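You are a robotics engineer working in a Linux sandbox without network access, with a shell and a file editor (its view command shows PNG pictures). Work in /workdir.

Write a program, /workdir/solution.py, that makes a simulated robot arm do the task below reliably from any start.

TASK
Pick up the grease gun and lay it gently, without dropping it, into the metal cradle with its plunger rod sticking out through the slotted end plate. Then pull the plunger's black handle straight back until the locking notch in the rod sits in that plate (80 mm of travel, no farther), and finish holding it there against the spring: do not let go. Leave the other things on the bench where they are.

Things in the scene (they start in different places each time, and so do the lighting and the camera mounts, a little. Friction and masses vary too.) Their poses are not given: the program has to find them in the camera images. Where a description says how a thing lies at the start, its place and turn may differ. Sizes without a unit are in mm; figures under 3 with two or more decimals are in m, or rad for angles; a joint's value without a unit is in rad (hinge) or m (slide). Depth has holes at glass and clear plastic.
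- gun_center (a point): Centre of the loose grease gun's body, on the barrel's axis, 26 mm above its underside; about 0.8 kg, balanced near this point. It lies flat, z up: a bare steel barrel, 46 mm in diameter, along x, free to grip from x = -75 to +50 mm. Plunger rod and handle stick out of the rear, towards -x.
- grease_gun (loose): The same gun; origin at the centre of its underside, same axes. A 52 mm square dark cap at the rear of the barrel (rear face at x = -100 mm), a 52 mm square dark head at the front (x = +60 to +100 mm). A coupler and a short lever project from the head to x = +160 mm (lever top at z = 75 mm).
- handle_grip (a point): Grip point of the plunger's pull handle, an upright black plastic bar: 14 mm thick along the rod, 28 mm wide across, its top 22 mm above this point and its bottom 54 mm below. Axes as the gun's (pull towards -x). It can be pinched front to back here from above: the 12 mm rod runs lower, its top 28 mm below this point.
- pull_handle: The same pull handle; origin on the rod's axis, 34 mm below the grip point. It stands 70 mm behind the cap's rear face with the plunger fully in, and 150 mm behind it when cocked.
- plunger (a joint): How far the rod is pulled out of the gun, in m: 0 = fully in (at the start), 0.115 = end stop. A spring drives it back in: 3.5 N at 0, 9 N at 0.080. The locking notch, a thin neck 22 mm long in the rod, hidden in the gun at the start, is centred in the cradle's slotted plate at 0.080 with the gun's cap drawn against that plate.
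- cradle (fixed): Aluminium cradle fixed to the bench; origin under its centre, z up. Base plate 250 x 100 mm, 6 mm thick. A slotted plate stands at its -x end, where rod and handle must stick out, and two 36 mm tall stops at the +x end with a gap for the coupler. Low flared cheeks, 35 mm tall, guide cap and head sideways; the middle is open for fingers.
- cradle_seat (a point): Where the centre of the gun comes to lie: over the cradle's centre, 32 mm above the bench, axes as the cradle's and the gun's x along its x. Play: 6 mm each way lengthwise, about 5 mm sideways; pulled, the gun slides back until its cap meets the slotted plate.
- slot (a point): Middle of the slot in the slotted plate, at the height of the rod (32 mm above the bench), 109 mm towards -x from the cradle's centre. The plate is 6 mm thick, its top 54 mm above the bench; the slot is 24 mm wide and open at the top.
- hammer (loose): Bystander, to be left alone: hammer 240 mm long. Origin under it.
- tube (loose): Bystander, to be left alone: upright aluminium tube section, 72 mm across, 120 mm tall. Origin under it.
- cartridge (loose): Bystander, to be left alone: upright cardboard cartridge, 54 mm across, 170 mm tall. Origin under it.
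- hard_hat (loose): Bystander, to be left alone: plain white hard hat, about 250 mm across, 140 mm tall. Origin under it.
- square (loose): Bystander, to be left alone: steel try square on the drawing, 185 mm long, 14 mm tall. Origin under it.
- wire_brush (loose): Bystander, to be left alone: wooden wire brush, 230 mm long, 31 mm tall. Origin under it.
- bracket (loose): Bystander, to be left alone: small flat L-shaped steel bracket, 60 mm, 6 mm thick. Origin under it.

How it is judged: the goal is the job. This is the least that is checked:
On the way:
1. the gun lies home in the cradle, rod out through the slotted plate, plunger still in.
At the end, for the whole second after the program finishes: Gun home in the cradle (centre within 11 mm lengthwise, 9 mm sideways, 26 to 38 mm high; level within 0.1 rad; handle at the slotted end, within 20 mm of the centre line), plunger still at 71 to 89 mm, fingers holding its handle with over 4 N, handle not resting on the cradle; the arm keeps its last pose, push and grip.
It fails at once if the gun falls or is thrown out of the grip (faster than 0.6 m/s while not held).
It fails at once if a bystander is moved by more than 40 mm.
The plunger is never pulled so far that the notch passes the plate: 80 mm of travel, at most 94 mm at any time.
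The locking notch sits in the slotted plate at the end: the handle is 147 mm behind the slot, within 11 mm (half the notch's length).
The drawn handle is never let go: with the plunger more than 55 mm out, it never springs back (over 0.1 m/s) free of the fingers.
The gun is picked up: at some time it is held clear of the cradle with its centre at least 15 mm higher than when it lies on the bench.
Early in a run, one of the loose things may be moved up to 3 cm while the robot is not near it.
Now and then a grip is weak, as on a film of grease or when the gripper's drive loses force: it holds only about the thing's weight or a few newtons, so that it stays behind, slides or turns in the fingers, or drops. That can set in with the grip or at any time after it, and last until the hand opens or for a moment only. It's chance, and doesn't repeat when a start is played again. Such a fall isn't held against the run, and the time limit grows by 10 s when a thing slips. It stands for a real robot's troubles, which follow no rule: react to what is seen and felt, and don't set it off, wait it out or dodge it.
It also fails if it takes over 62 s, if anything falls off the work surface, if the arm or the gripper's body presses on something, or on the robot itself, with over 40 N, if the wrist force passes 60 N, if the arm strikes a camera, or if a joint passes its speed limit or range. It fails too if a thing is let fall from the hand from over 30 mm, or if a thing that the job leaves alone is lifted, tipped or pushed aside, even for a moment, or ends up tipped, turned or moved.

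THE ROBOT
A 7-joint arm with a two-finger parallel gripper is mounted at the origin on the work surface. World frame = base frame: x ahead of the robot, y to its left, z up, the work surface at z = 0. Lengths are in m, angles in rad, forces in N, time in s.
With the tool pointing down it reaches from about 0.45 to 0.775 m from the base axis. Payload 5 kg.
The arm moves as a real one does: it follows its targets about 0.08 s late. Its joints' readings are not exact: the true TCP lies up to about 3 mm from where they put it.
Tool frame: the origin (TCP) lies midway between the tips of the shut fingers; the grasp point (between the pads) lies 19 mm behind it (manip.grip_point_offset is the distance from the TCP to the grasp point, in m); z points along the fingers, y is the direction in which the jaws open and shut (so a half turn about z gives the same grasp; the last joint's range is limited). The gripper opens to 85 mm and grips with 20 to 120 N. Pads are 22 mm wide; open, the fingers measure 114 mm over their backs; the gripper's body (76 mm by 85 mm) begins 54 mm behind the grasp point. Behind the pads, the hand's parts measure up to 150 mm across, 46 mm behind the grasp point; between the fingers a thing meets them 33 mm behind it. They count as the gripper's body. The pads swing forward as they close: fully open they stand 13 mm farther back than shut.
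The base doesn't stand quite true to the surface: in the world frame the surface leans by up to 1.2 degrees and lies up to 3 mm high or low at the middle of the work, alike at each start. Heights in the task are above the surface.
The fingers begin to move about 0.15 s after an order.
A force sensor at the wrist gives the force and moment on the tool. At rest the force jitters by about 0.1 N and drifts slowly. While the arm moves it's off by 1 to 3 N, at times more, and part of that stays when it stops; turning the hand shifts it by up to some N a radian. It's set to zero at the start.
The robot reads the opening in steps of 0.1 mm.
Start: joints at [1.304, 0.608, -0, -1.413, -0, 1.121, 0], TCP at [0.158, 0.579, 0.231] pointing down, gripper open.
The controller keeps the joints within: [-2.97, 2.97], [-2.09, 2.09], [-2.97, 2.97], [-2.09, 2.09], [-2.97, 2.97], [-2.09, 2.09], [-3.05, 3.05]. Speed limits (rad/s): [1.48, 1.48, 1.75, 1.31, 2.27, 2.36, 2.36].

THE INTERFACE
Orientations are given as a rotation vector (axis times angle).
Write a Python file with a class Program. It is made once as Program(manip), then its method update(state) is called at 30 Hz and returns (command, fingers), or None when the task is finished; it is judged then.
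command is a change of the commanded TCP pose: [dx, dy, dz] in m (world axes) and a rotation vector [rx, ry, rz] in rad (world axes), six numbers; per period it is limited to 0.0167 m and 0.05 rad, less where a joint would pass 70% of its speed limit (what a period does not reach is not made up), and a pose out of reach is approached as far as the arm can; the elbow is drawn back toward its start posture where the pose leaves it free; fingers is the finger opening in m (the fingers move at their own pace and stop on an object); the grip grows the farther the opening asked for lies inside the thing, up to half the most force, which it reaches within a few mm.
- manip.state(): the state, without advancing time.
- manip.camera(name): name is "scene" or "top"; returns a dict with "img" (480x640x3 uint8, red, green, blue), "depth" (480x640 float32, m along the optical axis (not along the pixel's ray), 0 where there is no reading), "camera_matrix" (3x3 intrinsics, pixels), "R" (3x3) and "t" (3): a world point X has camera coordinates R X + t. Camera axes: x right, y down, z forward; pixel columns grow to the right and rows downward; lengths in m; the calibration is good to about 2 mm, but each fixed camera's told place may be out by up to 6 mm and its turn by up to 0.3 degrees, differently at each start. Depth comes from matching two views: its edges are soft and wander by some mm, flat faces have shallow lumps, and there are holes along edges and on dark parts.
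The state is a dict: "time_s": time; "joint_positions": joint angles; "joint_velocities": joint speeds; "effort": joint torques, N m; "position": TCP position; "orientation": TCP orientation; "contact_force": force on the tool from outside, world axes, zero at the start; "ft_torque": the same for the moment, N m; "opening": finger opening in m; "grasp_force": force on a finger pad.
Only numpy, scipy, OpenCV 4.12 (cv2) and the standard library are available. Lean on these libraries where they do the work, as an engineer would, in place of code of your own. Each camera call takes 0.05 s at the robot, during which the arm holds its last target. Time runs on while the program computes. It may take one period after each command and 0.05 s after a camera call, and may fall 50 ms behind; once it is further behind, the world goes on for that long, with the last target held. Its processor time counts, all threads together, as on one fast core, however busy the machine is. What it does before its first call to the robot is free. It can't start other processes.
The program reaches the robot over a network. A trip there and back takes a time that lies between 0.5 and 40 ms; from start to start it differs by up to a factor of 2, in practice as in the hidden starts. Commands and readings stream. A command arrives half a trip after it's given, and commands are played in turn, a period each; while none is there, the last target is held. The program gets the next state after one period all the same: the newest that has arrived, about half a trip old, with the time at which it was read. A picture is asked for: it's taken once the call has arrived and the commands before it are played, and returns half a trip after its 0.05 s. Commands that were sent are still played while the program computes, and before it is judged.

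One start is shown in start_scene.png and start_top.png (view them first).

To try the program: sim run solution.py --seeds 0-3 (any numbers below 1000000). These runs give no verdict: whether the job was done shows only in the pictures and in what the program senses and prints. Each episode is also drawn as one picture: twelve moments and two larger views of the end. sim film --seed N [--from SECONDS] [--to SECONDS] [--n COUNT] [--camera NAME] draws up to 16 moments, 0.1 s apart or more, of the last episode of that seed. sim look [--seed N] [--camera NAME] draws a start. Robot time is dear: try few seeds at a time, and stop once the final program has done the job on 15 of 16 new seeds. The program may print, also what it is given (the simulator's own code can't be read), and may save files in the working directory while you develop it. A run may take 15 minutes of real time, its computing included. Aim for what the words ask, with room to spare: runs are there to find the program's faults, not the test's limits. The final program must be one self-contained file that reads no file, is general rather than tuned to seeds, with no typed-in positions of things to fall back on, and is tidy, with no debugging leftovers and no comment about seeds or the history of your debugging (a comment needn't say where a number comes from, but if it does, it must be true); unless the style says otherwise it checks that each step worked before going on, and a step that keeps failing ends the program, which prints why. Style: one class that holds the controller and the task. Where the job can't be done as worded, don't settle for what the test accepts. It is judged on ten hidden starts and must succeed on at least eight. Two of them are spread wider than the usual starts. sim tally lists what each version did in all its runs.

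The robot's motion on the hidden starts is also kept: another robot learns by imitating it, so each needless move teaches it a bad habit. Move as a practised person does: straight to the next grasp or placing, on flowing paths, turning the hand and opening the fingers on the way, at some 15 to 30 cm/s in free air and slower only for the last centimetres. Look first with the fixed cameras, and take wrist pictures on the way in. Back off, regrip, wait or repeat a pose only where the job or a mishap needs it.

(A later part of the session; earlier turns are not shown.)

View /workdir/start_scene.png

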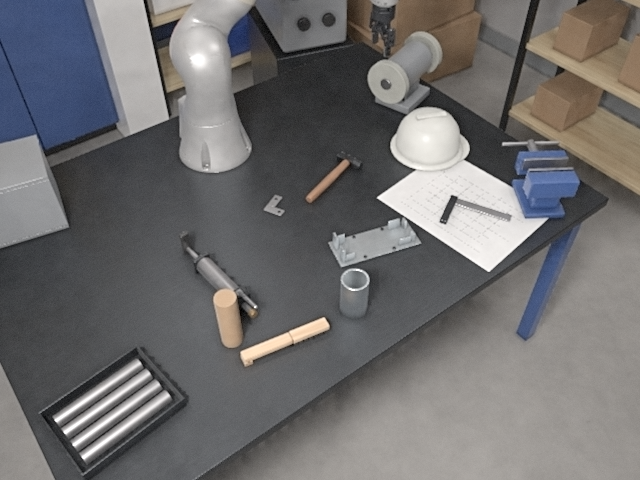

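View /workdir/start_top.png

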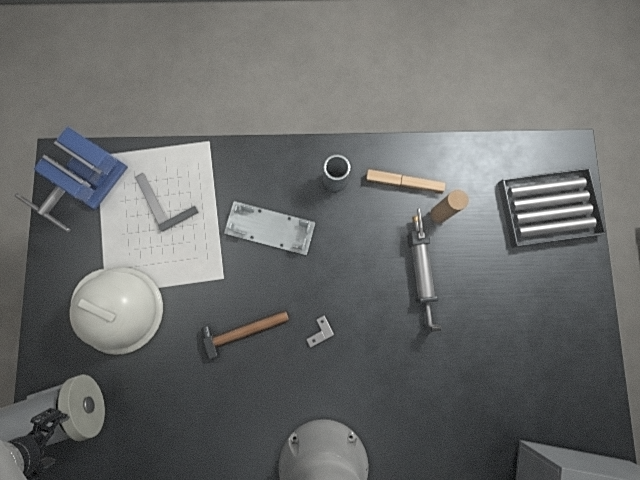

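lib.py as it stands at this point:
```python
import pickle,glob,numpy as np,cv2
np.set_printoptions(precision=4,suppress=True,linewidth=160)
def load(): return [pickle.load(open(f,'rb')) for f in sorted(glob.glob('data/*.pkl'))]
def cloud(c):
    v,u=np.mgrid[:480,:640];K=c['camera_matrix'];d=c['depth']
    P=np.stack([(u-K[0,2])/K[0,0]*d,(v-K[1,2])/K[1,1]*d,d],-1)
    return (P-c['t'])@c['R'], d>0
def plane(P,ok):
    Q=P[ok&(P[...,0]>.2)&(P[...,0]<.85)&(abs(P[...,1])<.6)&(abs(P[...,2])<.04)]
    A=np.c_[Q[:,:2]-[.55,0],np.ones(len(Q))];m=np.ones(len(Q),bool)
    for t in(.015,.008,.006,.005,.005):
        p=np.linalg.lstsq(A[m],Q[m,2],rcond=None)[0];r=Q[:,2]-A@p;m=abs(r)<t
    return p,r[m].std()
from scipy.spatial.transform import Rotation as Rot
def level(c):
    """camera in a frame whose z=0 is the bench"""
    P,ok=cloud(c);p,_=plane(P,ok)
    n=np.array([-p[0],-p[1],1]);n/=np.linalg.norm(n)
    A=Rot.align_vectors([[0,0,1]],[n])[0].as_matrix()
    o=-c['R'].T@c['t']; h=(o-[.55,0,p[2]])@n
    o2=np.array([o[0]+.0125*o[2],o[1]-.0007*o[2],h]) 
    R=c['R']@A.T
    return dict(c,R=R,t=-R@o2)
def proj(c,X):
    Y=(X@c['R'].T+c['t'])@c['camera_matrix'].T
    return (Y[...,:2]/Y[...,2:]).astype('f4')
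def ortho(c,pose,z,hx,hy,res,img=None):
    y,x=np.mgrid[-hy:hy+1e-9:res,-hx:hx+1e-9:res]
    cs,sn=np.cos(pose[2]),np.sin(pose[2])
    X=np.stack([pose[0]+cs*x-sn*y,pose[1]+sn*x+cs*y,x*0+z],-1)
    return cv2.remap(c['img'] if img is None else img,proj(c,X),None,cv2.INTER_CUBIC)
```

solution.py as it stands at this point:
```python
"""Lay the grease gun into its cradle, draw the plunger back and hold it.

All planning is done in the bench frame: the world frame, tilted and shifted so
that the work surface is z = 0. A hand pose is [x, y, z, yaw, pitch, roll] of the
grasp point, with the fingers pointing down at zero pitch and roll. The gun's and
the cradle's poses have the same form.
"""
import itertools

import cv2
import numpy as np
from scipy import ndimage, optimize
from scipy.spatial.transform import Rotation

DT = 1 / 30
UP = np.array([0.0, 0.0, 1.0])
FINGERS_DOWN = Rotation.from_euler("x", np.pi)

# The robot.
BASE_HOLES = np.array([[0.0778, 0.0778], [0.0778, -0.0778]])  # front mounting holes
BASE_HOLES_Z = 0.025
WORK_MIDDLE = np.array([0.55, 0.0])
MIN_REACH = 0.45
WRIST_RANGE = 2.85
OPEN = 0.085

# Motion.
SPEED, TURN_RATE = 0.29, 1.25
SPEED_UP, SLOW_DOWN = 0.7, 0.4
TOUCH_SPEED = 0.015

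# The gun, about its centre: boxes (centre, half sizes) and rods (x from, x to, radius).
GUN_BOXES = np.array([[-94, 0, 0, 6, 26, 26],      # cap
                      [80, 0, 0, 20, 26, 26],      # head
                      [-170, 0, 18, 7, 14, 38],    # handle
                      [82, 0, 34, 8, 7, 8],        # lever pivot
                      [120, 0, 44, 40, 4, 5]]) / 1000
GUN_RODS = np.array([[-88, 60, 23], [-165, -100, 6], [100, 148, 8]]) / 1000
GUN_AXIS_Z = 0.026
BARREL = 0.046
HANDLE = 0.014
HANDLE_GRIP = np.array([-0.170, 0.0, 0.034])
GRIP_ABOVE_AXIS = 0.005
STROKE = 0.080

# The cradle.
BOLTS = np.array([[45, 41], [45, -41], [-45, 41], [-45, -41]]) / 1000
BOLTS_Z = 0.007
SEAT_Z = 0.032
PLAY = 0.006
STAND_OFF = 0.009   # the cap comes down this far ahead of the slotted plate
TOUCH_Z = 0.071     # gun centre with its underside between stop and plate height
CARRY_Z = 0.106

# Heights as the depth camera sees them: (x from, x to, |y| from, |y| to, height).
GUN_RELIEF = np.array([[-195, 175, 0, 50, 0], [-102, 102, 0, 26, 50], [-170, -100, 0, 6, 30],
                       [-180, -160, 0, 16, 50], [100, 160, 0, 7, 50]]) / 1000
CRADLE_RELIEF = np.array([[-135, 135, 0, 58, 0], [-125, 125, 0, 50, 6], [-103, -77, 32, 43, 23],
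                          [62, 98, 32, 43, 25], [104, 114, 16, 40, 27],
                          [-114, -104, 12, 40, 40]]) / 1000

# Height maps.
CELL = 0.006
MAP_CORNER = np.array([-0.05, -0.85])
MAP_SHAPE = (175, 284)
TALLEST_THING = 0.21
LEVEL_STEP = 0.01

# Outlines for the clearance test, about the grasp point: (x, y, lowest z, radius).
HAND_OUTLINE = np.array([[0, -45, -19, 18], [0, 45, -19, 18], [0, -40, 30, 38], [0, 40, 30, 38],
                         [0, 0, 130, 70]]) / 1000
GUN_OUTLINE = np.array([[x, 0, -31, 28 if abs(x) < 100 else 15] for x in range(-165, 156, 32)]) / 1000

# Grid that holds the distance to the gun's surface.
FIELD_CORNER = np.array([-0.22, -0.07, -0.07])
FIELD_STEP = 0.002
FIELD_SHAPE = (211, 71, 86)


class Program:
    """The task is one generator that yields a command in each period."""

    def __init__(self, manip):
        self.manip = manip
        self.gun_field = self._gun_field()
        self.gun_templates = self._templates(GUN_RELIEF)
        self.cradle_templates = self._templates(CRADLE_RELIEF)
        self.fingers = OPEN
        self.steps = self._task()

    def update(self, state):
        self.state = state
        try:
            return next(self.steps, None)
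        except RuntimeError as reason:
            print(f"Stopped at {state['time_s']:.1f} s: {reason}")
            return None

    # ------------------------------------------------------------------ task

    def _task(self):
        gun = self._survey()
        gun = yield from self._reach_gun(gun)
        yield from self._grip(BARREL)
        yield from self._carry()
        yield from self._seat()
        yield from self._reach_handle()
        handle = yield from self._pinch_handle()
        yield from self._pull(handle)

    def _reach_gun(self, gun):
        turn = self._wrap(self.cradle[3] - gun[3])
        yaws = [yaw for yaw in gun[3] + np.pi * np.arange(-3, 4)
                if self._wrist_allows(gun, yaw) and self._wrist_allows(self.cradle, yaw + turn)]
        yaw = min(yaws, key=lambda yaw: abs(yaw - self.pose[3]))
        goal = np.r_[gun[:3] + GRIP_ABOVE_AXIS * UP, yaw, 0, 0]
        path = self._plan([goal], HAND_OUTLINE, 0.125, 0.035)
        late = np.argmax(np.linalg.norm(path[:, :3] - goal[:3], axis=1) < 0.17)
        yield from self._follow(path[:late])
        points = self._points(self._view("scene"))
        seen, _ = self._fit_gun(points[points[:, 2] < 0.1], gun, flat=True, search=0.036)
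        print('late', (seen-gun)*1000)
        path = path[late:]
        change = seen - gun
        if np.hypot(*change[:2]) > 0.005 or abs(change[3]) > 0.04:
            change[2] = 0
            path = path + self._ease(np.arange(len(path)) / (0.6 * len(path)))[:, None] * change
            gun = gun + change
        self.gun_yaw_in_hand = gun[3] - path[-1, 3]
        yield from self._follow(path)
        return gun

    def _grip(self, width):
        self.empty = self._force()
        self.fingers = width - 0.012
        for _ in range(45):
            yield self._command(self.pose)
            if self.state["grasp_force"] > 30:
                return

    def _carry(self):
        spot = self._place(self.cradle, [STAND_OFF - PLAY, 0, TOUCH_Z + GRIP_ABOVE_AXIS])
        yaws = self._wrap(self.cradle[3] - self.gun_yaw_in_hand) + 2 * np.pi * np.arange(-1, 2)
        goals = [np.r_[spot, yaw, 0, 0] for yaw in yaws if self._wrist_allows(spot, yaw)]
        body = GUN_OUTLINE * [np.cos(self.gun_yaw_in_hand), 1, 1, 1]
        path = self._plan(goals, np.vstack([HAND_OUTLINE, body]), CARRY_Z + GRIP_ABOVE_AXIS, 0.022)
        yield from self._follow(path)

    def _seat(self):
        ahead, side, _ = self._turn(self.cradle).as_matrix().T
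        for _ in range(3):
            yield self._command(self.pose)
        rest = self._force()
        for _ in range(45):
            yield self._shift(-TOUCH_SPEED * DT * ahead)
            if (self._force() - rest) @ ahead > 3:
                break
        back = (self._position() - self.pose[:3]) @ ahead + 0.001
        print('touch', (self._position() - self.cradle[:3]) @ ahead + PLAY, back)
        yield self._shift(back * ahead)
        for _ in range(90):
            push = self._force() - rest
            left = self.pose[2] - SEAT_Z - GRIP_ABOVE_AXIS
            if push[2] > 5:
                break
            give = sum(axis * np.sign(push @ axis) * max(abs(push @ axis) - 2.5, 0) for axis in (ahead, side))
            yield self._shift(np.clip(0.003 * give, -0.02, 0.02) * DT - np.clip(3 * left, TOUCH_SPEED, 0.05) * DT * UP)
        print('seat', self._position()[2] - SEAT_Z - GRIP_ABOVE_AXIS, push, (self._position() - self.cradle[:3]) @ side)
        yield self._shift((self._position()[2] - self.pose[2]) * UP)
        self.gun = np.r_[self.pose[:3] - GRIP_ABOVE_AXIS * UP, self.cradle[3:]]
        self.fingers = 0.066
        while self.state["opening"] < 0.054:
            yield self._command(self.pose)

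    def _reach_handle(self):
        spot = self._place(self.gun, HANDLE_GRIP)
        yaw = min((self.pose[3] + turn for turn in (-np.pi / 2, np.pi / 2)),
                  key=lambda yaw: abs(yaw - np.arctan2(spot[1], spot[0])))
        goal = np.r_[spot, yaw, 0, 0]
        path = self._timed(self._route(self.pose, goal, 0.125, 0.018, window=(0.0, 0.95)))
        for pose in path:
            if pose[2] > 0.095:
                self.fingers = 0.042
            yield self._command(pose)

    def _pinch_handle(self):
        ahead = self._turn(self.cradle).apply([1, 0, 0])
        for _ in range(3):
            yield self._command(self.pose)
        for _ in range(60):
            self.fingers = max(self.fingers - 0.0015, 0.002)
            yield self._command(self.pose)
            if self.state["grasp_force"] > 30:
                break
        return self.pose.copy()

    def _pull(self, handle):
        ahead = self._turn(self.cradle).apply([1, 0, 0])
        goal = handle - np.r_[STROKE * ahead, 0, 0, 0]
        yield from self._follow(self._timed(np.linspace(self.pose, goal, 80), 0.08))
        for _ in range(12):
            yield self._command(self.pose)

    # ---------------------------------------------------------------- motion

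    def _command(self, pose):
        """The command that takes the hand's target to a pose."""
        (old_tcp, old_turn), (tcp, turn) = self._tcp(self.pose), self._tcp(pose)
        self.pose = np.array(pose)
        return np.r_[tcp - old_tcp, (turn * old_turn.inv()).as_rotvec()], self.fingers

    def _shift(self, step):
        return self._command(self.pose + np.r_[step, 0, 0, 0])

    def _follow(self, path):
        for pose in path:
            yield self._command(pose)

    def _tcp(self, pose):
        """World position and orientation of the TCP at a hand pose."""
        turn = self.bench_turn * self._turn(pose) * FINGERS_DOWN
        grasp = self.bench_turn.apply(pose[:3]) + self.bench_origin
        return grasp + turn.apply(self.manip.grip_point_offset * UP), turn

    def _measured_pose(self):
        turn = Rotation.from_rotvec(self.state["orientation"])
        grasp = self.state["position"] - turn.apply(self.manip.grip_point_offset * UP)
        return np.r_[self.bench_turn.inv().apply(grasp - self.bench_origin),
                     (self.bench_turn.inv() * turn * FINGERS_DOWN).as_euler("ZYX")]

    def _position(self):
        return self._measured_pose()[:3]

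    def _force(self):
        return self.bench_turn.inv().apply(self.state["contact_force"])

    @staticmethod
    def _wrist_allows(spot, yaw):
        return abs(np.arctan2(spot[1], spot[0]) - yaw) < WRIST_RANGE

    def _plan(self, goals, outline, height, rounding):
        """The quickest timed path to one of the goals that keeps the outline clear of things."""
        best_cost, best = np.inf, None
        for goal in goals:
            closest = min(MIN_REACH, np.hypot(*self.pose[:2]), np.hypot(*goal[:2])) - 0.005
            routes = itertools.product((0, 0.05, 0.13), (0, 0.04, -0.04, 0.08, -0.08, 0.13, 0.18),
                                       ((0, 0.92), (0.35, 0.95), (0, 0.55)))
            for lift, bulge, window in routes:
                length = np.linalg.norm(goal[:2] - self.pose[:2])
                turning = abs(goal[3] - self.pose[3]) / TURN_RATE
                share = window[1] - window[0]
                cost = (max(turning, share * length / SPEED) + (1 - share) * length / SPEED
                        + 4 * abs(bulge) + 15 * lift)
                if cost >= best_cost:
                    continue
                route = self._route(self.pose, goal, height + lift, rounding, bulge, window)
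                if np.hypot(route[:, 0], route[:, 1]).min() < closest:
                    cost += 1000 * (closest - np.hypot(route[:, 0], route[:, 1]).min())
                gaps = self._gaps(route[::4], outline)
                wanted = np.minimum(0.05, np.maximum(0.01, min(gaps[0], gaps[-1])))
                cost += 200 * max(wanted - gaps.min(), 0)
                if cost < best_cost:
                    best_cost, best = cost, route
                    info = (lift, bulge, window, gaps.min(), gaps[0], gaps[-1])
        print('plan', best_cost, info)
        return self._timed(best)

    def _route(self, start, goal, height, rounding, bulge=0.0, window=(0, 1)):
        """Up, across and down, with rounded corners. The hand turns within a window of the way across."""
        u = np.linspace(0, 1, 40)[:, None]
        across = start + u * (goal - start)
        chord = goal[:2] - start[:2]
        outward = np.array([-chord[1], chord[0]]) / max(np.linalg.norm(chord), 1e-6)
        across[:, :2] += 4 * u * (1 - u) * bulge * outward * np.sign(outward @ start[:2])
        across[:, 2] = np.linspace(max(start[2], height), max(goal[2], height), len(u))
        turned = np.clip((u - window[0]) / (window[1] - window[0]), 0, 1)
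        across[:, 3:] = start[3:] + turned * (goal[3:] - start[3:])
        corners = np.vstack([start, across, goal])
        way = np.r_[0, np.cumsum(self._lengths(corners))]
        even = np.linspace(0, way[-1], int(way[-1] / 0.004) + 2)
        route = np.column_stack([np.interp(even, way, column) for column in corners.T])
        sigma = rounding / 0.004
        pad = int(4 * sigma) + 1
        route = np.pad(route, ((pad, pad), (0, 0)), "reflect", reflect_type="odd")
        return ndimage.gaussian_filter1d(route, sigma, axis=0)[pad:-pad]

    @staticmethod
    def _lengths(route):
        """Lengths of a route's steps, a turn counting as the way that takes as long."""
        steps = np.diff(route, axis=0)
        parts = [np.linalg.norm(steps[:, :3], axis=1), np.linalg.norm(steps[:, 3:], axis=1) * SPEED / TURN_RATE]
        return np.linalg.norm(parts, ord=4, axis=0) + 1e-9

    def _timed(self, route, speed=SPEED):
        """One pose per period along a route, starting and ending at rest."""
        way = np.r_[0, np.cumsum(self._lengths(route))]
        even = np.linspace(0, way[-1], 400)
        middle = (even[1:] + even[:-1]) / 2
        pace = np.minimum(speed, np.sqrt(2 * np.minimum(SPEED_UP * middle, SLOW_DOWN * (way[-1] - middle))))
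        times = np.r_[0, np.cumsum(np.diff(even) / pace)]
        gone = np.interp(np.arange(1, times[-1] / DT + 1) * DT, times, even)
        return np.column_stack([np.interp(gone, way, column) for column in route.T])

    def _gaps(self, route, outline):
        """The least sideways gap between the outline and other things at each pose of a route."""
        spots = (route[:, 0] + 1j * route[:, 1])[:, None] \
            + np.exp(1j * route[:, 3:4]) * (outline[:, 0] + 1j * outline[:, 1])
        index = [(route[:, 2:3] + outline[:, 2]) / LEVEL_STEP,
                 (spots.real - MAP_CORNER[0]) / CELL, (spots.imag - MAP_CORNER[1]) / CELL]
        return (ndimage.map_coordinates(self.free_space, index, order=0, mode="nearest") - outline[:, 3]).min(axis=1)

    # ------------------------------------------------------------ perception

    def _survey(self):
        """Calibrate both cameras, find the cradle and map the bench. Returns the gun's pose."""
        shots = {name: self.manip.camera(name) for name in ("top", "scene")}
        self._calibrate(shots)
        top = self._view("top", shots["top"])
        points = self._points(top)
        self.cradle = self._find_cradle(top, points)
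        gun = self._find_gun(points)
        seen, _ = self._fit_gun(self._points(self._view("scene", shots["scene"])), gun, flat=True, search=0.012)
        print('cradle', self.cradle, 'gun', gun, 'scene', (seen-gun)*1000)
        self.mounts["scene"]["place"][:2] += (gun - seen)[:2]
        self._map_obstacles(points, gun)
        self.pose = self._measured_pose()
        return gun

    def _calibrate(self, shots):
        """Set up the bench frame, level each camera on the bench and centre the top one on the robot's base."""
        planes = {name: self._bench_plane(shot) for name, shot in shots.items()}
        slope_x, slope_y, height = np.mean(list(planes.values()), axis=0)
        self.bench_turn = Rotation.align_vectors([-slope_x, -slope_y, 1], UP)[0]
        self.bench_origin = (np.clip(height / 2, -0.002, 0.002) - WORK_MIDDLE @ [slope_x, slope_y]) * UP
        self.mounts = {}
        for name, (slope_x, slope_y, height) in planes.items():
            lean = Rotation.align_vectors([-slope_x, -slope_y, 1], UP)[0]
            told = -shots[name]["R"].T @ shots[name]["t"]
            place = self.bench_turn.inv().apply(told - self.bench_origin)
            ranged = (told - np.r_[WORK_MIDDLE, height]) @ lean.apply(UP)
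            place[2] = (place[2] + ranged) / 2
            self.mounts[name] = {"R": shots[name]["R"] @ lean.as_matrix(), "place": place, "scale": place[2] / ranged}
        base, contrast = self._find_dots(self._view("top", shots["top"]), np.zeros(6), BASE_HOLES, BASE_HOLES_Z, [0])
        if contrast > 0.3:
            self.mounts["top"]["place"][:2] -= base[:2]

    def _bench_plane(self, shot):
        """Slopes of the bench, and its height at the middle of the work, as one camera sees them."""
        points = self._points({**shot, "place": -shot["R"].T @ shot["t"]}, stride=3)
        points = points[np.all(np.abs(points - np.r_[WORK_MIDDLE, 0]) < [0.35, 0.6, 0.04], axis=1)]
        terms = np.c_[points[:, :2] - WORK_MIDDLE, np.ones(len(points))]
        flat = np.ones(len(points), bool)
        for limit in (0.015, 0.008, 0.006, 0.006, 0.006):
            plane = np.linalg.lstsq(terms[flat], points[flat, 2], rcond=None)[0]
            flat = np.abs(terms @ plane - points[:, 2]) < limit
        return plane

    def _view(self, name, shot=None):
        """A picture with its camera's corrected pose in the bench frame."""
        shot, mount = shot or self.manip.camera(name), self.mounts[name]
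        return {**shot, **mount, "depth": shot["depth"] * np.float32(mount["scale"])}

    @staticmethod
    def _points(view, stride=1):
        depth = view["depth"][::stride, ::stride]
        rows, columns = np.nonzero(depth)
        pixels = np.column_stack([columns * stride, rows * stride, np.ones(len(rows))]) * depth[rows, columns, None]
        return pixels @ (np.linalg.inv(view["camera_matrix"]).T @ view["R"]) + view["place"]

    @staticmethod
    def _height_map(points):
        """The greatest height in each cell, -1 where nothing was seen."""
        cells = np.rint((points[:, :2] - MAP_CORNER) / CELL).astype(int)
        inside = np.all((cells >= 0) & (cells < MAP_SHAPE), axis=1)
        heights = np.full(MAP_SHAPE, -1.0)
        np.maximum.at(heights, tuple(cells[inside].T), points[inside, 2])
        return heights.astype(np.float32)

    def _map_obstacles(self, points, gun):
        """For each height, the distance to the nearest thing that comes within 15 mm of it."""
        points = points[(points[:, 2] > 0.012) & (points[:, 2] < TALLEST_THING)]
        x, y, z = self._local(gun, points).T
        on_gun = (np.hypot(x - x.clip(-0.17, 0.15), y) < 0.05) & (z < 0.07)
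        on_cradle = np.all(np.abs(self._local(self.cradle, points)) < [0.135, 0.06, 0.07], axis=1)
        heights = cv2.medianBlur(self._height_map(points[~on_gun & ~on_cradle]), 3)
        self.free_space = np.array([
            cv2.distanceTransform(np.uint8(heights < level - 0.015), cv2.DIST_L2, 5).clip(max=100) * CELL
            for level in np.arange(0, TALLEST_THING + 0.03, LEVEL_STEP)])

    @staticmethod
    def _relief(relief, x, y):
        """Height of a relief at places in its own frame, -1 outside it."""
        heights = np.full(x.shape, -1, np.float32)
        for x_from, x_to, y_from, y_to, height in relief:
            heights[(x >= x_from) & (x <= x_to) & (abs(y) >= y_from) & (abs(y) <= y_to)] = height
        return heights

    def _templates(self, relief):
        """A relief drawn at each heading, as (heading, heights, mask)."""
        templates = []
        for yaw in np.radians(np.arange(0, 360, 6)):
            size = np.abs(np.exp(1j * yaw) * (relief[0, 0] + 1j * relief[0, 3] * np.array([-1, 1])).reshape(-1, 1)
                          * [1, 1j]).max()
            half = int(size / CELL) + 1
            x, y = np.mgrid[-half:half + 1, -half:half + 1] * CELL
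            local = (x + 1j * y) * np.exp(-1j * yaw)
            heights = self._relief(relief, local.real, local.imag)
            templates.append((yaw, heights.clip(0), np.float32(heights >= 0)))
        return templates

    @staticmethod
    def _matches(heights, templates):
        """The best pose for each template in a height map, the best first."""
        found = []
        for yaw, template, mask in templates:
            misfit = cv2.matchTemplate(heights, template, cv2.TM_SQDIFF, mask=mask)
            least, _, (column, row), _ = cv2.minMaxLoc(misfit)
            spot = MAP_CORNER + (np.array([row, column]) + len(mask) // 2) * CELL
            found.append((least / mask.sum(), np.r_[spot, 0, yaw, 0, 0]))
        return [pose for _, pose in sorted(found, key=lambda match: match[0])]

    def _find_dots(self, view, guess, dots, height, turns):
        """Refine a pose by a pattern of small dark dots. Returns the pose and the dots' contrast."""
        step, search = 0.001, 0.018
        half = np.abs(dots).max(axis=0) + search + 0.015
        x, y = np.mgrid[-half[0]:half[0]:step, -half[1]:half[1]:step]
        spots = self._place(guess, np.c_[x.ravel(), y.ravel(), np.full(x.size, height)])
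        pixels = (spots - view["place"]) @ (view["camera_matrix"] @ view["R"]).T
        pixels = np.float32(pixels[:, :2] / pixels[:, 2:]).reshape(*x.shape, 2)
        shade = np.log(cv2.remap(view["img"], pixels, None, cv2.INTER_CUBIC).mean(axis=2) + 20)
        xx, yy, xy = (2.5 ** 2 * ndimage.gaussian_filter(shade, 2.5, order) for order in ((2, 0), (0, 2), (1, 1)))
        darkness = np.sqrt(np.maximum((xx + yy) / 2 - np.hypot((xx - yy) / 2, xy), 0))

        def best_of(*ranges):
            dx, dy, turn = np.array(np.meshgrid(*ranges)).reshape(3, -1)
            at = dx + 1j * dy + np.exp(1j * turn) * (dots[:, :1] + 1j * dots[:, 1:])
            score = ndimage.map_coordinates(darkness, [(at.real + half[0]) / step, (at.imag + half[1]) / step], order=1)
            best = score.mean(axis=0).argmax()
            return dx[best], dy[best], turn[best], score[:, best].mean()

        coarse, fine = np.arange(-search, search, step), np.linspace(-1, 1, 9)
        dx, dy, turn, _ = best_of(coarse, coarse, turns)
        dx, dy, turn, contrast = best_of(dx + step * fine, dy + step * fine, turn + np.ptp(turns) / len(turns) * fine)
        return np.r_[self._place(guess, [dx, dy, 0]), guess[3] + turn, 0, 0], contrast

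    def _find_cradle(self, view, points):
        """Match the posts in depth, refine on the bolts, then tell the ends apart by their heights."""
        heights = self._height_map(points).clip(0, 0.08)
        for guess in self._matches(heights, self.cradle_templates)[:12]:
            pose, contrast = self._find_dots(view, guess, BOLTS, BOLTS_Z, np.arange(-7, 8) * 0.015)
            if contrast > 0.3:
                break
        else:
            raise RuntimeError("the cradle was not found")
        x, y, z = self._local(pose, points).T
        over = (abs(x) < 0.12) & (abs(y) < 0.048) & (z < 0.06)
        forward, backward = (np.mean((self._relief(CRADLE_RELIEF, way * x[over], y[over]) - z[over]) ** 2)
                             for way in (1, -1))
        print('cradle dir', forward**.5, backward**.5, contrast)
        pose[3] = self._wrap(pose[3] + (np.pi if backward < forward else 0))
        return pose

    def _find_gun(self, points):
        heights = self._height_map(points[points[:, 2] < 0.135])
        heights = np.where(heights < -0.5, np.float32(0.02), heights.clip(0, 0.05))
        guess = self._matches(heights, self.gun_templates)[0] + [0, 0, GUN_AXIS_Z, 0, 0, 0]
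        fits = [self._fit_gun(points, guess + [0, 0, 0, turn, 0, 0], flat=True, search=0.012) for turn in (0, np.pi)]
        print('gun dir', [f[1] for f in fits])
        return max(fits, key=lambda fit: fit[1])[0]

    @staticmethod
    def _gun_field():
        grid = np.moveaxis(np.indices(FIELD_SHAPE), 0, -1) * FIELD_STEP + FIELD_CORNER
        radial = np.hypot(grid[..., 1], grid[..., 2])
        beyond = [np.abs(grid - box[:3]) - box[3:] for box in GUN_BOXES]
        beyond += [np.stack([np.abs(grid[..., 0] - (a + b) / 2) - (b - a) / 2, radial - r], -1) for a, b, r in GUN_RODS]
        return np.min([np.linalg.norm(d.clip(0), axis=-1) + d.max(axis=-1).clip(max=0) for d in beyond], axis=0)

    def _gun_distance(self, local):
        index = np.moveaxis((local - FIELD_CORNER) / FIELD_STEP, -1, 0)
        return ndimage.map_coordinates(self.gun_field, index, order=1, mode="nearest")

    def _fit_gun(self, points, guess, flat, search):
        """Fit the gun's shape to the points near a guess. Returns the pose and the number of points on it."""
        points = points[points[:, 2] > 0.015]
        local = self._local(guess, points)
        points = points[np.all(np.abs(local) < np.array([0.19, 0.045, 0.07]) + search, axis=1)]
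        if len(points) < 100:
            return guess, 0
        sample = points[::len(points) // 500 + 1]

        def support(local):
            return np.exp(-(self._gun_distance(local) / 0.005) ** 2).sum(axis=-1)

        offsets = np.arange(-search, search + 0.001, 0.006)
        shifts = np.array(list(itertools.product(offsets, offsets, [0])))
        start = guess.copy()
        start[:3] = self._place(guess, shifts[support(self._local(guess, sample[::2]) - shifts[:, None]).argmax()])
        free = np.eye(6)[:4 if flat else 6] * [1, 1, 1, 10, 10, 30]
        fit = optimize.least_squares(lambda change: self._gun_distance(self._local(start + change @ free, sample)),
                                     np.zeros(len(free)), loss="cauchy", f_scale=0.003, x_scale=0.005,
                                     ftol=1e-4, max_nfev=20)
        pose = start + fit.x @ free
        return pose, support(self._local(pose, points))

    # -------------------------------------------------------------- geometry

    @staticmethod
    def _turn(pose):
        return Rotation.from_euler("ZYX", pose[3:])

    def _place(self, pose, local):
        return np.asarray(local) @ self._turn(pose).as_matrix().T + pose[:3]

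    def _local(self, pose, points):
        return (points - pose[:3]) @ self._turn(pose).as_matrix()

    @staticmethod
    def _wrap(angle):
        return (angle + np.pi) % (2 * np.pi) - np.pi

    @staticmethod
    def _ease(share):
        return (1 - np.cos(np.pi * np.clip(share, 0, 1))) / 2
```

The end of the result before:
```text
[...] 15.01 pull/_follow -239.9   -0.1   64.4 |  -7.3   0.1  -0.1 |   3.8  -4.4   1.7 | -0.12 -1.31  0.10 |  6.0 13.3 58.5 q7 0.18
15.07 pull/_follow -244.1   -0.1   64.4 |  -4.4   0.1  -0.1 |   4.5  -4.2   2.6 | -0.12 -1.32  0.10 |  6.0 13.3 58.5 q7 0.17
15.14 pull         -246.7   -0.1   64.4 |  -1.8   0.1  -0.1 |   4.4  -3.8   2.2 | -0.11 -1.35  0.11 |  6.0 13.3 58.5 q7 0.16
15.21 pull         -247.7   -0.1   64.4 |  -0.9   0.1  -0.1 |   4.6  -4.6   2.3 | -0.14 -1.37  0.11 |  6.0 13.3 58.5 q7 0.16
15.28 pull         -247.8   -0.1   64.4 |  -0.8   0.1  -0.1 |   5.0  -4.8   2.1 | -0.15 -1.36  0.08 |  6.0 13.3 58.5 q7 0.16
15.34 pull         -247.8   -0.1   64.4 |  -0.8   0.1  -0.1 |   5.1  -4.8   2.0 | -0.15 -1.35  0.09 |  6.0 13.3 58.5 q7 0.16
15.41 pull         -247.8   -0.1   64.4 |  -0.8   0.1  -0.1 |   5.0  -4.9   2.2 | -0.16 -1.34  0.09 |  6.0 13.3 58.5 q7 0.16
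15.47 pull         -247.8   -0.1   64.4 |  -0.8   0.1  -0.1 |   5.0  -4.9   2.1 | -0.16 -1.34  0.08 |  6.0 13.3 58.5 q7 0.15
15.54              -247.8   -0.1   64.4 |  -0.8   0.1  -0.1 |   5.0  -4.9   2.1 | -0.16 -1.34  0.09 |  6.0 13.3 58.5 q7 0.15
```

```bash
cd /workdir; cat > v6.py <<'E'
from lib import *
import sys,solution
class M:
    grip_point_offset=.0187
    def camera(s,n): return s.q.pop(0)
m=M();p=solution.Program(m)
def overlay(v,pose,z):
    c=dict(v,t=-v['R']@v['place'])
    im=ortho(c,(pose[0],pose[1],pose[3]),z,.2,.06,.0005)[...,::-1].copy()
    P=p._local(pose,p._points(v));P=P[(abs(P[:,0])<.2)&(abs(P[:,1])<.06)&(P[:,2]>-.012)&(P[:,2]<.07)]
    a=np.full_like(im,255);b=a.copy()
    for q in P:
        col=tuple(int(v) for v in cv2.applyColorMap(np.array([[np.clip((q[2]+.026)/.085*255,0,255)]],'u1'),cv2.COLORMAP_TURBO)[0,0])
        cv2.circle(a,(int(400+q[0]*2000),int(120+q[1]*2000)),2,col,-1);cv2.circle(b,(int(400+q[0]*2000),int(160-q[2]*2000)),2,col,-1)
    for B in solution.GUN_BOXES*2000:
        for t in (im,a): cv2.rectangle(t,(int(400+B[0]-B[3]),int(120-B[4])),(int(400+B[0]+B[3]),int(120+B[4])),(0,0,255))
        cv2.rectangle(b,(int(400+B[0]-B[3]),int(160-B[2]-B[5])),(int(400+B[0]+B[3]),int(160-B[2]+B[5])),(0,0,255))
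    return np.hstack([im,a,b])
if __name__=='__main__':
  rows=[]
  for tag in sys.argv[1:]:
    d=pickle.load(open('logs/%s.pkl'%tag,'rb'));S=d['shots'];m.q=[s[2] for s in S];p.state=d['state']
    g=p._survey()
    v=p._view('scene');g2,_=p._fit_gun(p._points(v),g,True,.036);print(g2-g)
    rows+=[overlay(p._view('top',S[0][2]),g,.052),overlay(p._view('scene',S[1][2]),g,.052),overlay(v,g2,.052)]
  cv2.imwrite('pics/g.png',np.vstack(rows))
E
python3 v6.py 1452
```

View /workdir/pics/g.png

```text
cradle dir 0.005433685349819733 0.0066697083828734524 0.5729596876104179
gun dir [np.float64(1362.9414443604965), np.float64(1124.664625006058)]
cradle [0.6842 0.1103 0.     1.2566 0.     0.    ] gun [ 0.5543 -0.3522  0.0248  4.0446  0.      0.    ] scene [-2.6924  8.5381 -1.375  -3.8718  0.      0.    ]
[ 0.0018 -0.0182  0.0002 -0.0097  0.      0.    ]
```

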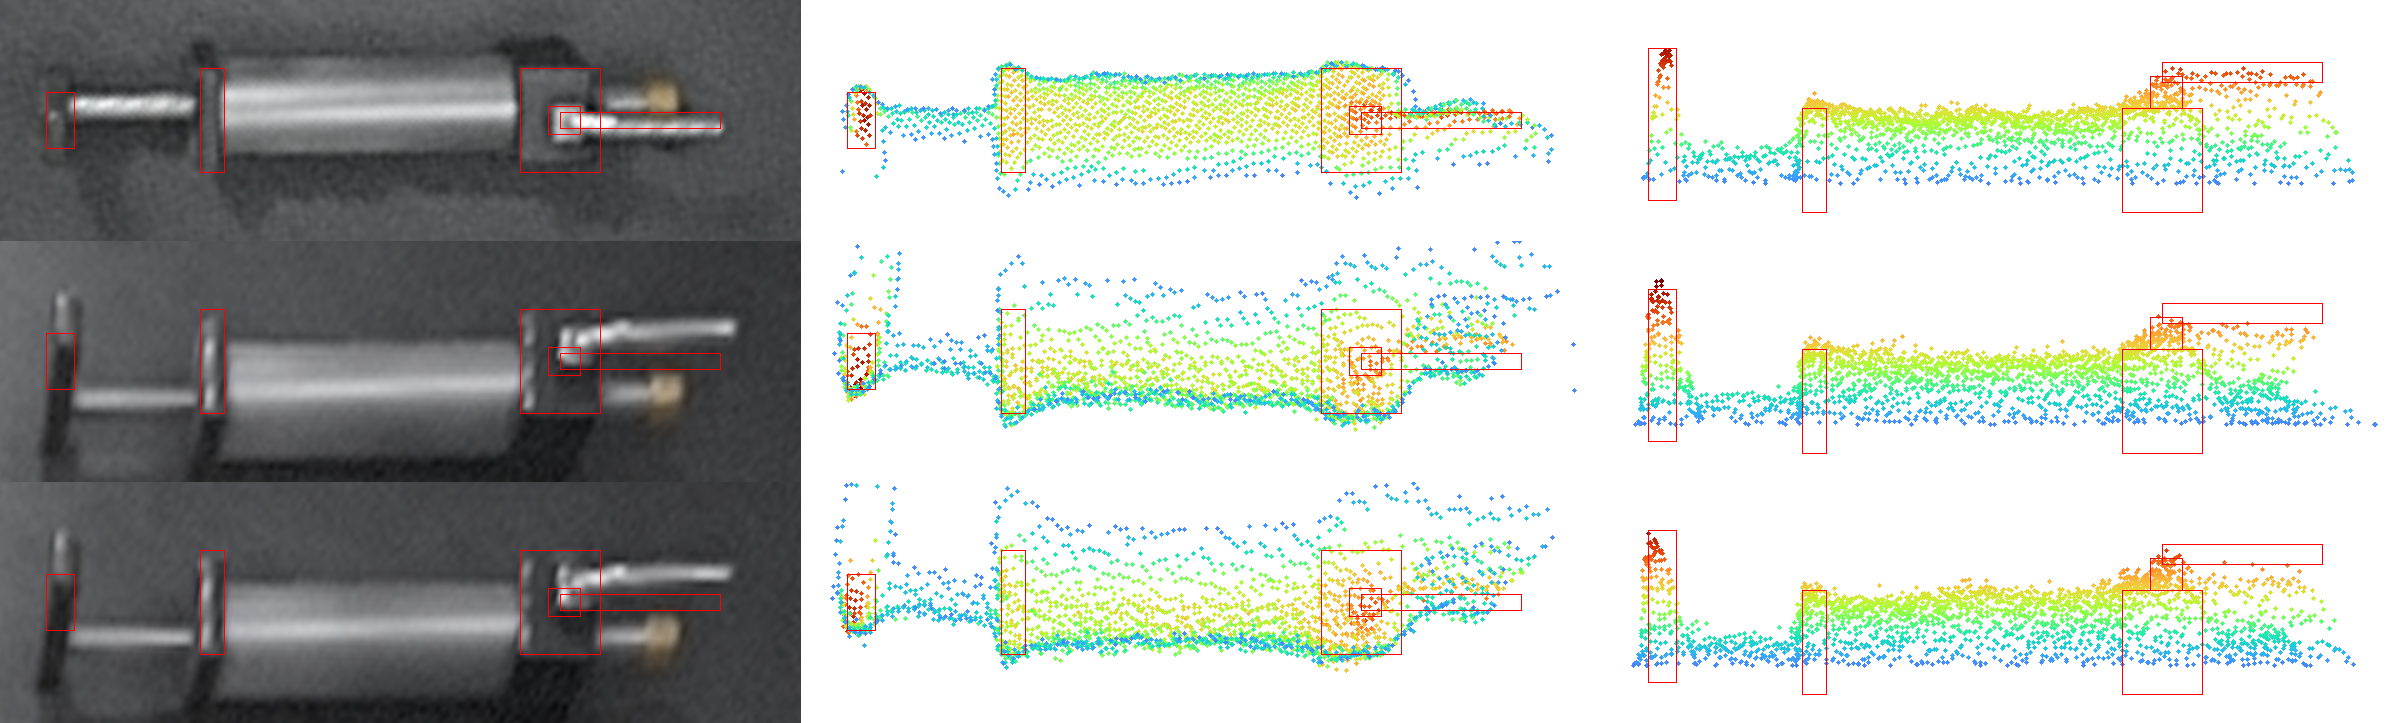

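```bash
cd /workdir; python3 - <<'E'
s=open('solution.py').read()
a=s.index("    def _task(self):");b=s.index("    # ---------------------------------------------------------------- motion")
s=s[:a]+'''    def _task(self):
        gun = self._survey()
        for _ in range(ATTEMPTS):
            trouble = yield from self._lay_gun(gun)
            if not trouble:
                break
            print(f"{self.state['time_s']:.1f} s: {trouble}")
            gun = yield from self._look_again()
        else:
            raise RuntimeError("the gun could not be laid in the cradle")
        yield from self._reach_handle()
        for _ in range(ATTEMPTS):
            trouble = yield from self._draw_plunger()
            if not trouble:
                return
            print(f"{self.state['time_s']:.1f} s: {trouble}")
        raise RuntimeError("the plunger could not be drawn and held")

    def _lay_gun(self, gun):
        """Each step returns what went wrong, or None."""
        return ((yield from self._reach_gun(gun)) or (yield from self._grip_barrel())
                or (yield from self._carry()) or (yield from self._seat()))

    def _reach_gun(self, gun):
        """Go to the barrel, looking once more on the way in case the gun has been moved."""
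        def effort(yaw, turn):
            blocked = not (self._wrist_allows(gun, yaw) and self._wrist_allows(self.cradle, yaw + turn))
            return blocked, abs(yaw - self.pose[3]) + 2 * abs(turn)

        turns = self._wrap(self.cradle[3] - gun[3]) + 2 * np.pi * np.arange(-1, 2)
        yaw, _ = min(itertools.product(gun[3] + np.pi * np.arange(-4, 5), turns), key=lambda pair: effort(*pair))
        goal = np.r_[gun[:3] + GRIP_ABOVE_AXIS * UP, yaw, 0, 0]
        path = self._plan([goal], HAND_OUTLINE, gun[2] + 0.1, 0.035)
        late = np.argmax(np.linalg.norm(path[:, :3] - goal[:3], axis=1) < 0.17)
        yield from self._follow(path[:late])
        points = self._points(self._view("scene"))
        seen, _ = self._fit_gun(points[points[:, 2] < 0.1], gun, flat=True, search=0.036)
        print('late', ((seen-gun)*1000).round(1))
        path = path[late:]
        change = seen - gun
        if np.hypot(*change[:2]) > 0.005 or abs(change[3]) > 0.06:
            change[2] = 0
            path = path + self._ease(np.arange(len(path)) / (0.6 * len(path)))[:, None] * change
            gun = gun + change
        self.gun_yaw_in_hand = gun[3] - path[-1, 3]
        yield from self._follow(path[:-3])
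        self.fingers = BARREL - SQUEEZE
        yield from self._follow(path[-3:])

    def _grip_barrel(self):
        for _ in range(30):
            yield self._command(self.pose)
            if self.state["grasp_force"] > FIRM:
                break
        print('grip', self.state['opening'], self.state['grasp_force'])
        if not self._holds(BARREL):
            return "no grip on the barrel"

    def _holds(self, width):
        return abs(self.state["opening"] - width + 0.0015) < 0.004

    def _carry(self):
        spot = self._place(self.cradle, [STAND_OFF - PLAY, 0, TOUCH_Z + GRIP_ABOVE_AXIS])
        yaws = self._wrap(self.cradle[3] - self.gun_yaw_in_hand) + 2 * np.pi * np.arange(-1, 2)
        goals = [np.r_[spot, yaw, 0, 0] for yaw in yaws if self._wrist_allows(spot, yaw)]
        body = GUN_OUTLINE * [np.cos(self.gun_yaw_in_hand), 1, 1, 1]
        path = self._plan(goals, np.vstack([HAND_OUTLINE, body]), CARRY_Z + GRIP_ABOVE_AXIS, 0.022)
        late = np.argmax(np.linalg.norm(path[:, :2] - spot[:2], axis=1) < 0.04)
        for index, pose in enumerate(path):
            if index == late:
                self._view("scene")
            yield self._command(pose)
            if not self._holds(BARREL):
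                return "the gun slipped out of the fingers"

    def _seat(self):
        ahead, side, _ = self._turn(self.cradle).as_matrix().T
        for _ in range(3):
            yield self._shift(-TOUCH_SPEED * DT * ahead / 2)
        rest, rest_moment = self._force(), self._moment()
        for _ in range(45):
            yield self._shift(-TOUCH_SPEED * DT * ahead)
            if (rest_moment - self._moment()) @ side > 0.3:
                break
        touch = (self._position() - self.cradle[:3]) @ ahead
        print('touch', touch + PLAY)
        yield self._shift(((self._position() - self.pose[:3]) @ ahead + PLATE_GAP) * ahead)
        for _ in range(90):
            push = self._force() - rest
            left = self.pose[2] - SEAT_Z - GRIP_ABOVE_AXIS
            if push[2] > 4:
                break
            give = sum(axis * np.sign(push @ axis) * max(abs(push @ axis) - 2.5, 0) for axis in (ahead, side))
            yield self._shift(np.clip(0.003 * give, -0.02, 0.02) * DT - np.clip(4 * left, 0.012, 0.06) * DT * UP)
        print('seat', self._position()[2] - SEAT_Z - GRIP_ABOVE_AXIS, push, (self._position() - self.cradle[:3]) @ side)
        yield self._shift((self._position()[2] - self.pose[2]) * UP)
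        self.gap = (self.pose[:3] - self.cradle[:3]) @ ahead - touch
        self.gun = np.r_[self._place(self.cradle, [self.gap - PLAY, (self.pose[:3] - self.cradle[:3]) @ side, SEAT_Z]), self.cradle[3:]]
        self.fingers = 0.066
        while self.state["opening"] < 0.05:
            yield self._command(self.pose)

    def _look_again(self):
        self.fingers = OPEN
        goal = np.r_[self.pose[:2], 0.18, self.pose[3], 0, 0]
        yield from self._follow(self._timed(np.linspace(self.pose, goal, 20)))
        for _ in range(4):
            yield self._command(self.pose)
        return self._find_gun(np.vstack([self._points(self._view(name)) for name in ("top", "scene")]))

    def _reach_handle(self):
        spot = self._place(self.gun, HANDLE_GRIP)
        yaw = min((self.pose[3] + turn for turn in (-np.pi / 2, np.pi / 2)),
                  key=lambda yaw: abs(yaw - np.arctan2(spot[1], spot[0])))
        goal = np.r_[spot, yaw, 0, 0]
        path = self._timed(self._route(self.pose, goal, 0.125, 0.018, window=(0.0, 0.95)))
        for pose in path:
            if pose[2] > 0.095:
                self.fingers = 0.04
            yield self._command(pose)

    def _draw_plunger(self):
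        ahead, side, _ = self._turn(self.cradle).as_matrix().T
        offset, rest = None, None
        for tick in range(60):
            self.fingers = max(self.fingers - 0.002, HANDLE - SQUEEZE)
            opening = self.state["opening"]
            yield self._command(self.pose)
            if tick < 5:
                rest = self._moment()
            elif offset is None and abs((self._moment() - rest) @ side) > 0.2:
                offset = -np.sign((self._moment() - rest) @ side) * max((opening + self.state["opening"]) / 2 - HANDLE, 0) / 2
            if self.state["grasp_force"] > FIRM:
                break
        print('handle', offset, self.gap, self.state['opening'])
        goal = self.pose + np.r_[((offset or 0) - self.gap - STROKE) * ahead, 0, 0, 0]
        yield from self._follow(self._timed(np.linspace(self.pose, goal, 80), 0.08))
        for _ in range(10):
            yield self._command(self.pose)
        print('end', (self._position() - self.cradle[:3]) @ ahead + 0.256, (self._moment() - rest) @ side, self.state['opening'], self.state['grasp_force'])

'''+s[b:]
s=s.replace("WRIST_RANGE = 2.85\nOPEN = 0.085\n","WRIST_RANGE = 2.7\nOPEN = 0.085\nSQUEEZE = 0.012\nFIRM = 30\nATTEMPTS = 4\n")
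s=s.replace("TOUCH_SPEED = 0.015","TOUCH_SPEED = 0.018").replace("STAND_OFF = 0.009 ","PLATE_GAP = 0.001\nSTAND_OFF = 0.012 ")
s=s.replace("SPEED_UP, SLOW_DOWN = 0.7, 0.4","SPEED_UP, SLOW_DOWN, SWERVE = 0.7, 0.4, 1.3")
s=s.replace("ord=4","ord=3")
s=s.replace('''    @staticmethod
    def _wrist_allows''','''    def _moment(self):
        return self.bench_turn.inv().apply(self.state["ft_torque"])

    @staticmethod
    def _wrist_allows''')
s=s.replace('''        times = np.r_''','''        bend = np.linalg.norm(np.gradient(np.gradient(route[:, :3], way, axis=0), way, axis=0), axis=1)
        pace = np.minimum(pace, np.sqrt(SWERVE / (np.interp(middle, way, bend) + 1e-6)))
        times = np.r_''')
open('solution.py','w').write(s)
E
cat solution.py logger.py > dev.py; sim run dev.py --seeds 1-8 | grep -v -e ' dir ' -e drawn | sed 's/np.float64//g' | cut -c1-200
```

```text
seed 1: ran (15.87 s, 0.31 s of it while the program computed)
  peaks (forces smoothed over 0.04 s; joint_speed as a share of its limit): {'wrist_N': 23.96, 'joint_speed': 0.42}
  printed:
    cradle [0.57270392 0.25589876 0.         1.87345559 0.         0.        ] gun [ 0.42437632 -0.23155331  0.0258055   1.15430538  0.          0.        ] scene [ 5.20977522  3.37088042 -1.44537888 
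    plan 4.209891560191041 (0.05, 0.13, (0, 0.92), (0.07190699797868728), (0.5300000238418578), (0.1995255674123764))
    late [ 20.3 -13.4  -0.    6.9   0.    0. ]
    grip 0.044506000000000004 56.220266819000244
    plan 1.8002779054940674 (0, 0, (0.35, 0.95), (0.06059999078512192), (0.17548837018013), (0.06059999078512192))
    touch -0.005304038402691823
    seat 0.0022368964258750153 [-3.71097011 -2.50848998 18.68323486] 0.000321152547337365
    handle -0.0013002500000000002 0.0017523743575783984 0.013328000000000001
    end -0.0005276585444480286 -1.4841681381106544 0.013328000000000001 58.694806694984436
    log 7110
seed 2: ran (15.53 s, 0.17 s of it while the program computed)
  peaks (forces smoothed over 0.04 s; joint_speed as a share of its limit): {'wrist_N': 38.56, 'joint_speed': 0.49}
  printed:
    cradle [0.48171056 0.03325339 0.         1.30585682 0.         0.        ] gun [ 0.55230729 -0.31713563  0.02445991  0.77971017  0.          0.        ] scene [ 4.59541939  3.10626517 -1.31186067 
    plan 4.441153545231094 (0.05, 0.08, (0, 0.92), (0.05788838368654251), (0.5300000238418578), (0.05788838368654251))
    late [ 14.7  10.7  -2.5 -13.6   0.    0. ]
    grip 0.044268 59.36956286430359
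    plan 1.2257360632411882 (0, 0, (0, 0.92), (0.06508839380741119), (0.06508839380741119), (0.21990236699581145))
    touch 0.0011710118544175719
    seat -0.00234446565612242 [-7.00914693 -1.03046092 39.29270159] 7.46334077167968e-05
    handle -0.00034825000000000047 0.0017345720484976414 0.013328000000000001
    end 0.00021173680377384319 -1.5578630882037874 0.013328000000000001 58.55015695095062
    log 7435
seed 3: ran (16.57 s, 0.2 s of it while the program computed)
  peaks (forces smoothed over 0.04 s; joint_speed as a share of its limit): {'wrist_N': 16.03, 'joint_speed': 0.59}
  printed:
    cradle [0.58333672 0.0733452  0.         1.62701608 0.         0.        ] gun [ 0.43438656 -0.34171084  0.02544461  4.79037005  0.          0.        ] scene [-2.01278310e+00 -3.80599480e-03 -8.3
      0.00000000e+00  0.00000000e+00]
    plan 3.8271855358441145 (0, 0.13, (0.35, 0.95), (0.06599999886751175), (0.5300000238418578), (0.12053956866264343))
    late [ 22.2 -11.2   0.1   5.6   0.    0. ]
    grip 0.044268 59.18919861316681
    plan 2.659376893921009 (0, 0, (0, 0.92), (0.09510697674751281), (0.09626977396011352), (0.14188836765289306))
    touch 0.001955637534988095
    seat 0.0006351972091977924 [-5.14028832 -0.74934289 17.88368005] 0.00029545739448255036
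    handle 0.00034825000000000047 0.0016689458172722462 0.013328000000000001
    end 0.0011153621656137536 -1.6535300637061006 0.013328000000000001 58.37367117404938
    log 0648
seed 4: ran (17.38 s, 0.22 s of it while the program computed)
  peaks (forces smoothed over 0.04 s; joint_speed as a share of its limit): {'wrist_N': 14.65, 'joint_speed': 0.5}
  printed:
    cradle [0.66197992 0.03868755 0.         1.29785682 0.         0.        ] gun [ 0.46897003 -0.42170848  0.02503869  5.16108726  0.          0.        ] scene [-1.00044005  2.64408133  0.697171   
    plan 4.528944208840558 (0, 0.13, (0.35, 0.95), (0.04799999964237213), (0.5300000238418578), (0.06745118153095245))
    late [17.4 -8.2  2.2 16.7  0.   0. ]
    grip 0.044268 59.67036187648773
    plan 2.7810705882777587 (0, -0.04, (0.35, 0.95), (0.010181399658322335), (0.010181399658322335), (0.04590699326992035))
    touch 0.0004570578678290346
    seat -0.0009486226988542025 [-3.71143696 -0.35577606 17.47272921] 0.00024332408164581256
    handle 0.0013002500000000002 0.0015138008114923933 0.013328000000000001
    end 0.0020894756023371874 -1.6024908826024125 0.013328000000000001 58.4271901845932
    log 9247
seed 5: ran (14.97 s, 0.2 s of it while the program computed)
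  peaks (forces smoothed over 0.04 s; joint_speed as a share of its limit): {'wrist_N': 22.82, 'joint_speed': 0.41}
  printed:
    cradle [0.59563167 0.11499204 0.         1.42807657 0.         0.        ] gun [ 0.41619673 -0.24687228  0.02558779  0.76021796  0.          0.        ] scene [ 0.97087966  0.25292993  1.88567355 
    plan 4.448346362271698 (0.05, 0.18, (0, 0.92), (0.08512558710575104), (0.5300000238418578), (0.1803999866247177))
    late [ 1.1 -1.2  1.  -6.1  0.   0. ]
    grip 0.044506000000000004 55.772151947021484
    plan 1.4124601227160045 (0, 0, (0, 0.92), (0.13697676610946655), (0.1803999866247177), (0.14666976284980773))
    touch 0.008450370313978784
    seat 0.0003301745664339691 [-3.1695388  -1.44160098 16.77227799] 0.00022857936187463862
    handle None 0.0018995193718579864 0.013447
    end 0.0006967624184791021 -1.55493782512279 0.013328000000000001 58.42944860458374
    log 0812
seed 6: stopped at 9.07 s: the force at the wrist passed 60 N (9.07 s, 0.23 s of it while the program computed)
  peaks (forces smoothed over 0.04 s; joint_speed as a share of its limit): {'wrist_N': 62.72, 'joint_speed': 0.4}
  printed:
    cradle [0.45410453 0.18299452 0.         1.48907657 0.         0.        ] gun [ 0.47911692 -0.22634414  0.02593977  0.59501602  0.          0.        ] scene [  1.24526323  -3.89443389  -1.708067
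       0.        ]
    plan 3.501472355061954 (0, 0.13, (0, 0.92), (0.05036280226707458), (0.5300000238418578), (0.14857677292823793))
    late [ 23.4  -4.9  -1.7 -12.2   0.    0. ]
    grip 0.044387 56.5949946641922
    plan 1.4583107634183174 (0, 0, (0.35, 0.95), (0.07608839184045792), (0.09045118153095245), (0.07608839184045792))
    touch -0.0029732430217352702
    seat 0.0069649619769349734 [-1.91620503 -1.09604352 22.41249922] 0.00021436066669578422
seed 7: ran (16.67 s, 0.34 s of it while the program computed)
  peaks (forces smoothed over 0.04 s; joint_speed as a share of its limit): {'wrist_N': 21.26, 'joint_speed': 0.44}
  printed:
    cradle [0.58691082 0.19227289 0.         1.39935682 0.         0.        ] gun [ 0.5216574  -0.22180016  0.02374761  5.25100891  0.          0.        ] scene [ 6.33081078  2.09857174  0.87359974 
    plan 4.096417223843487 (0.05, 0.08, (0, 0.92), (0.06472559940814972), (0.5300000238418578), (0.16608376085758209))
    late [-15.2  -7.8  -0.4 -24.5   0.    0. ]
    grip 0.044506000000000004 56.831220388412476
    plan 2.2449676730796475 (0, -0.04, (0, 0.92), (0.06172559469938278), (0.06290699601173401), (0.13245117723941802))
    touch -0.0037397519084152696
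    seat -0.00041591799763379244 [ 2.5517055  -0.8727234   4.00693982] -0.002451480064715431
    handle -0.00034825000000000047 0.0015728382404207979 0.013328000000000001
    end 0.0003069961361042983 -1.5911696977443281 0.013328000000000001 58.31851422786713
    log 7062
seed 8: ran (16.67 s, 0.12 s of it while the program computed)
  peaks (forces smoothed over 0.04 s; joint_speed as a share of its limit): {'wrist_N': 18.35, 'joint_speed': 0.37}
  printed:
    cradle [0.54384407 0.20073361 0.         1.75823584 0.         0.        ] gun [ 0.48451141 -0.34785208  0.02483592  5.78880622  0.          0.        ] scene [11.92632261  0.9891645   1.87144922 
    plan 3.901340218739597 (0, 0.13, (0.35, 0.95), (0.06118139547109604), (0.5300000238418578), (0.09308836638927459))
    late [ 16.1   1.8  -0.2 -19.6   0.    0. ]
    grip 0.044387 58.725802302360535
    plan 1.9707060895348634 (0, 0, (0, 0.92), (0.04372559919953346), (0.04372559919953346), (0.09419998586177826))
    touch -0.0016845838748181779
    seat -0.0005713065624401393 [-3.20436376 -1.49742028 18.19091474] 0.0003555975873878888
    handle -0.0013002500000000002 0.0018512385482600266 0.013328000000000001
    end -0.0005745888423894785 -1.555901154097908 0.013328000000000001 58.37196350097656
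    log 4859
8 run
```

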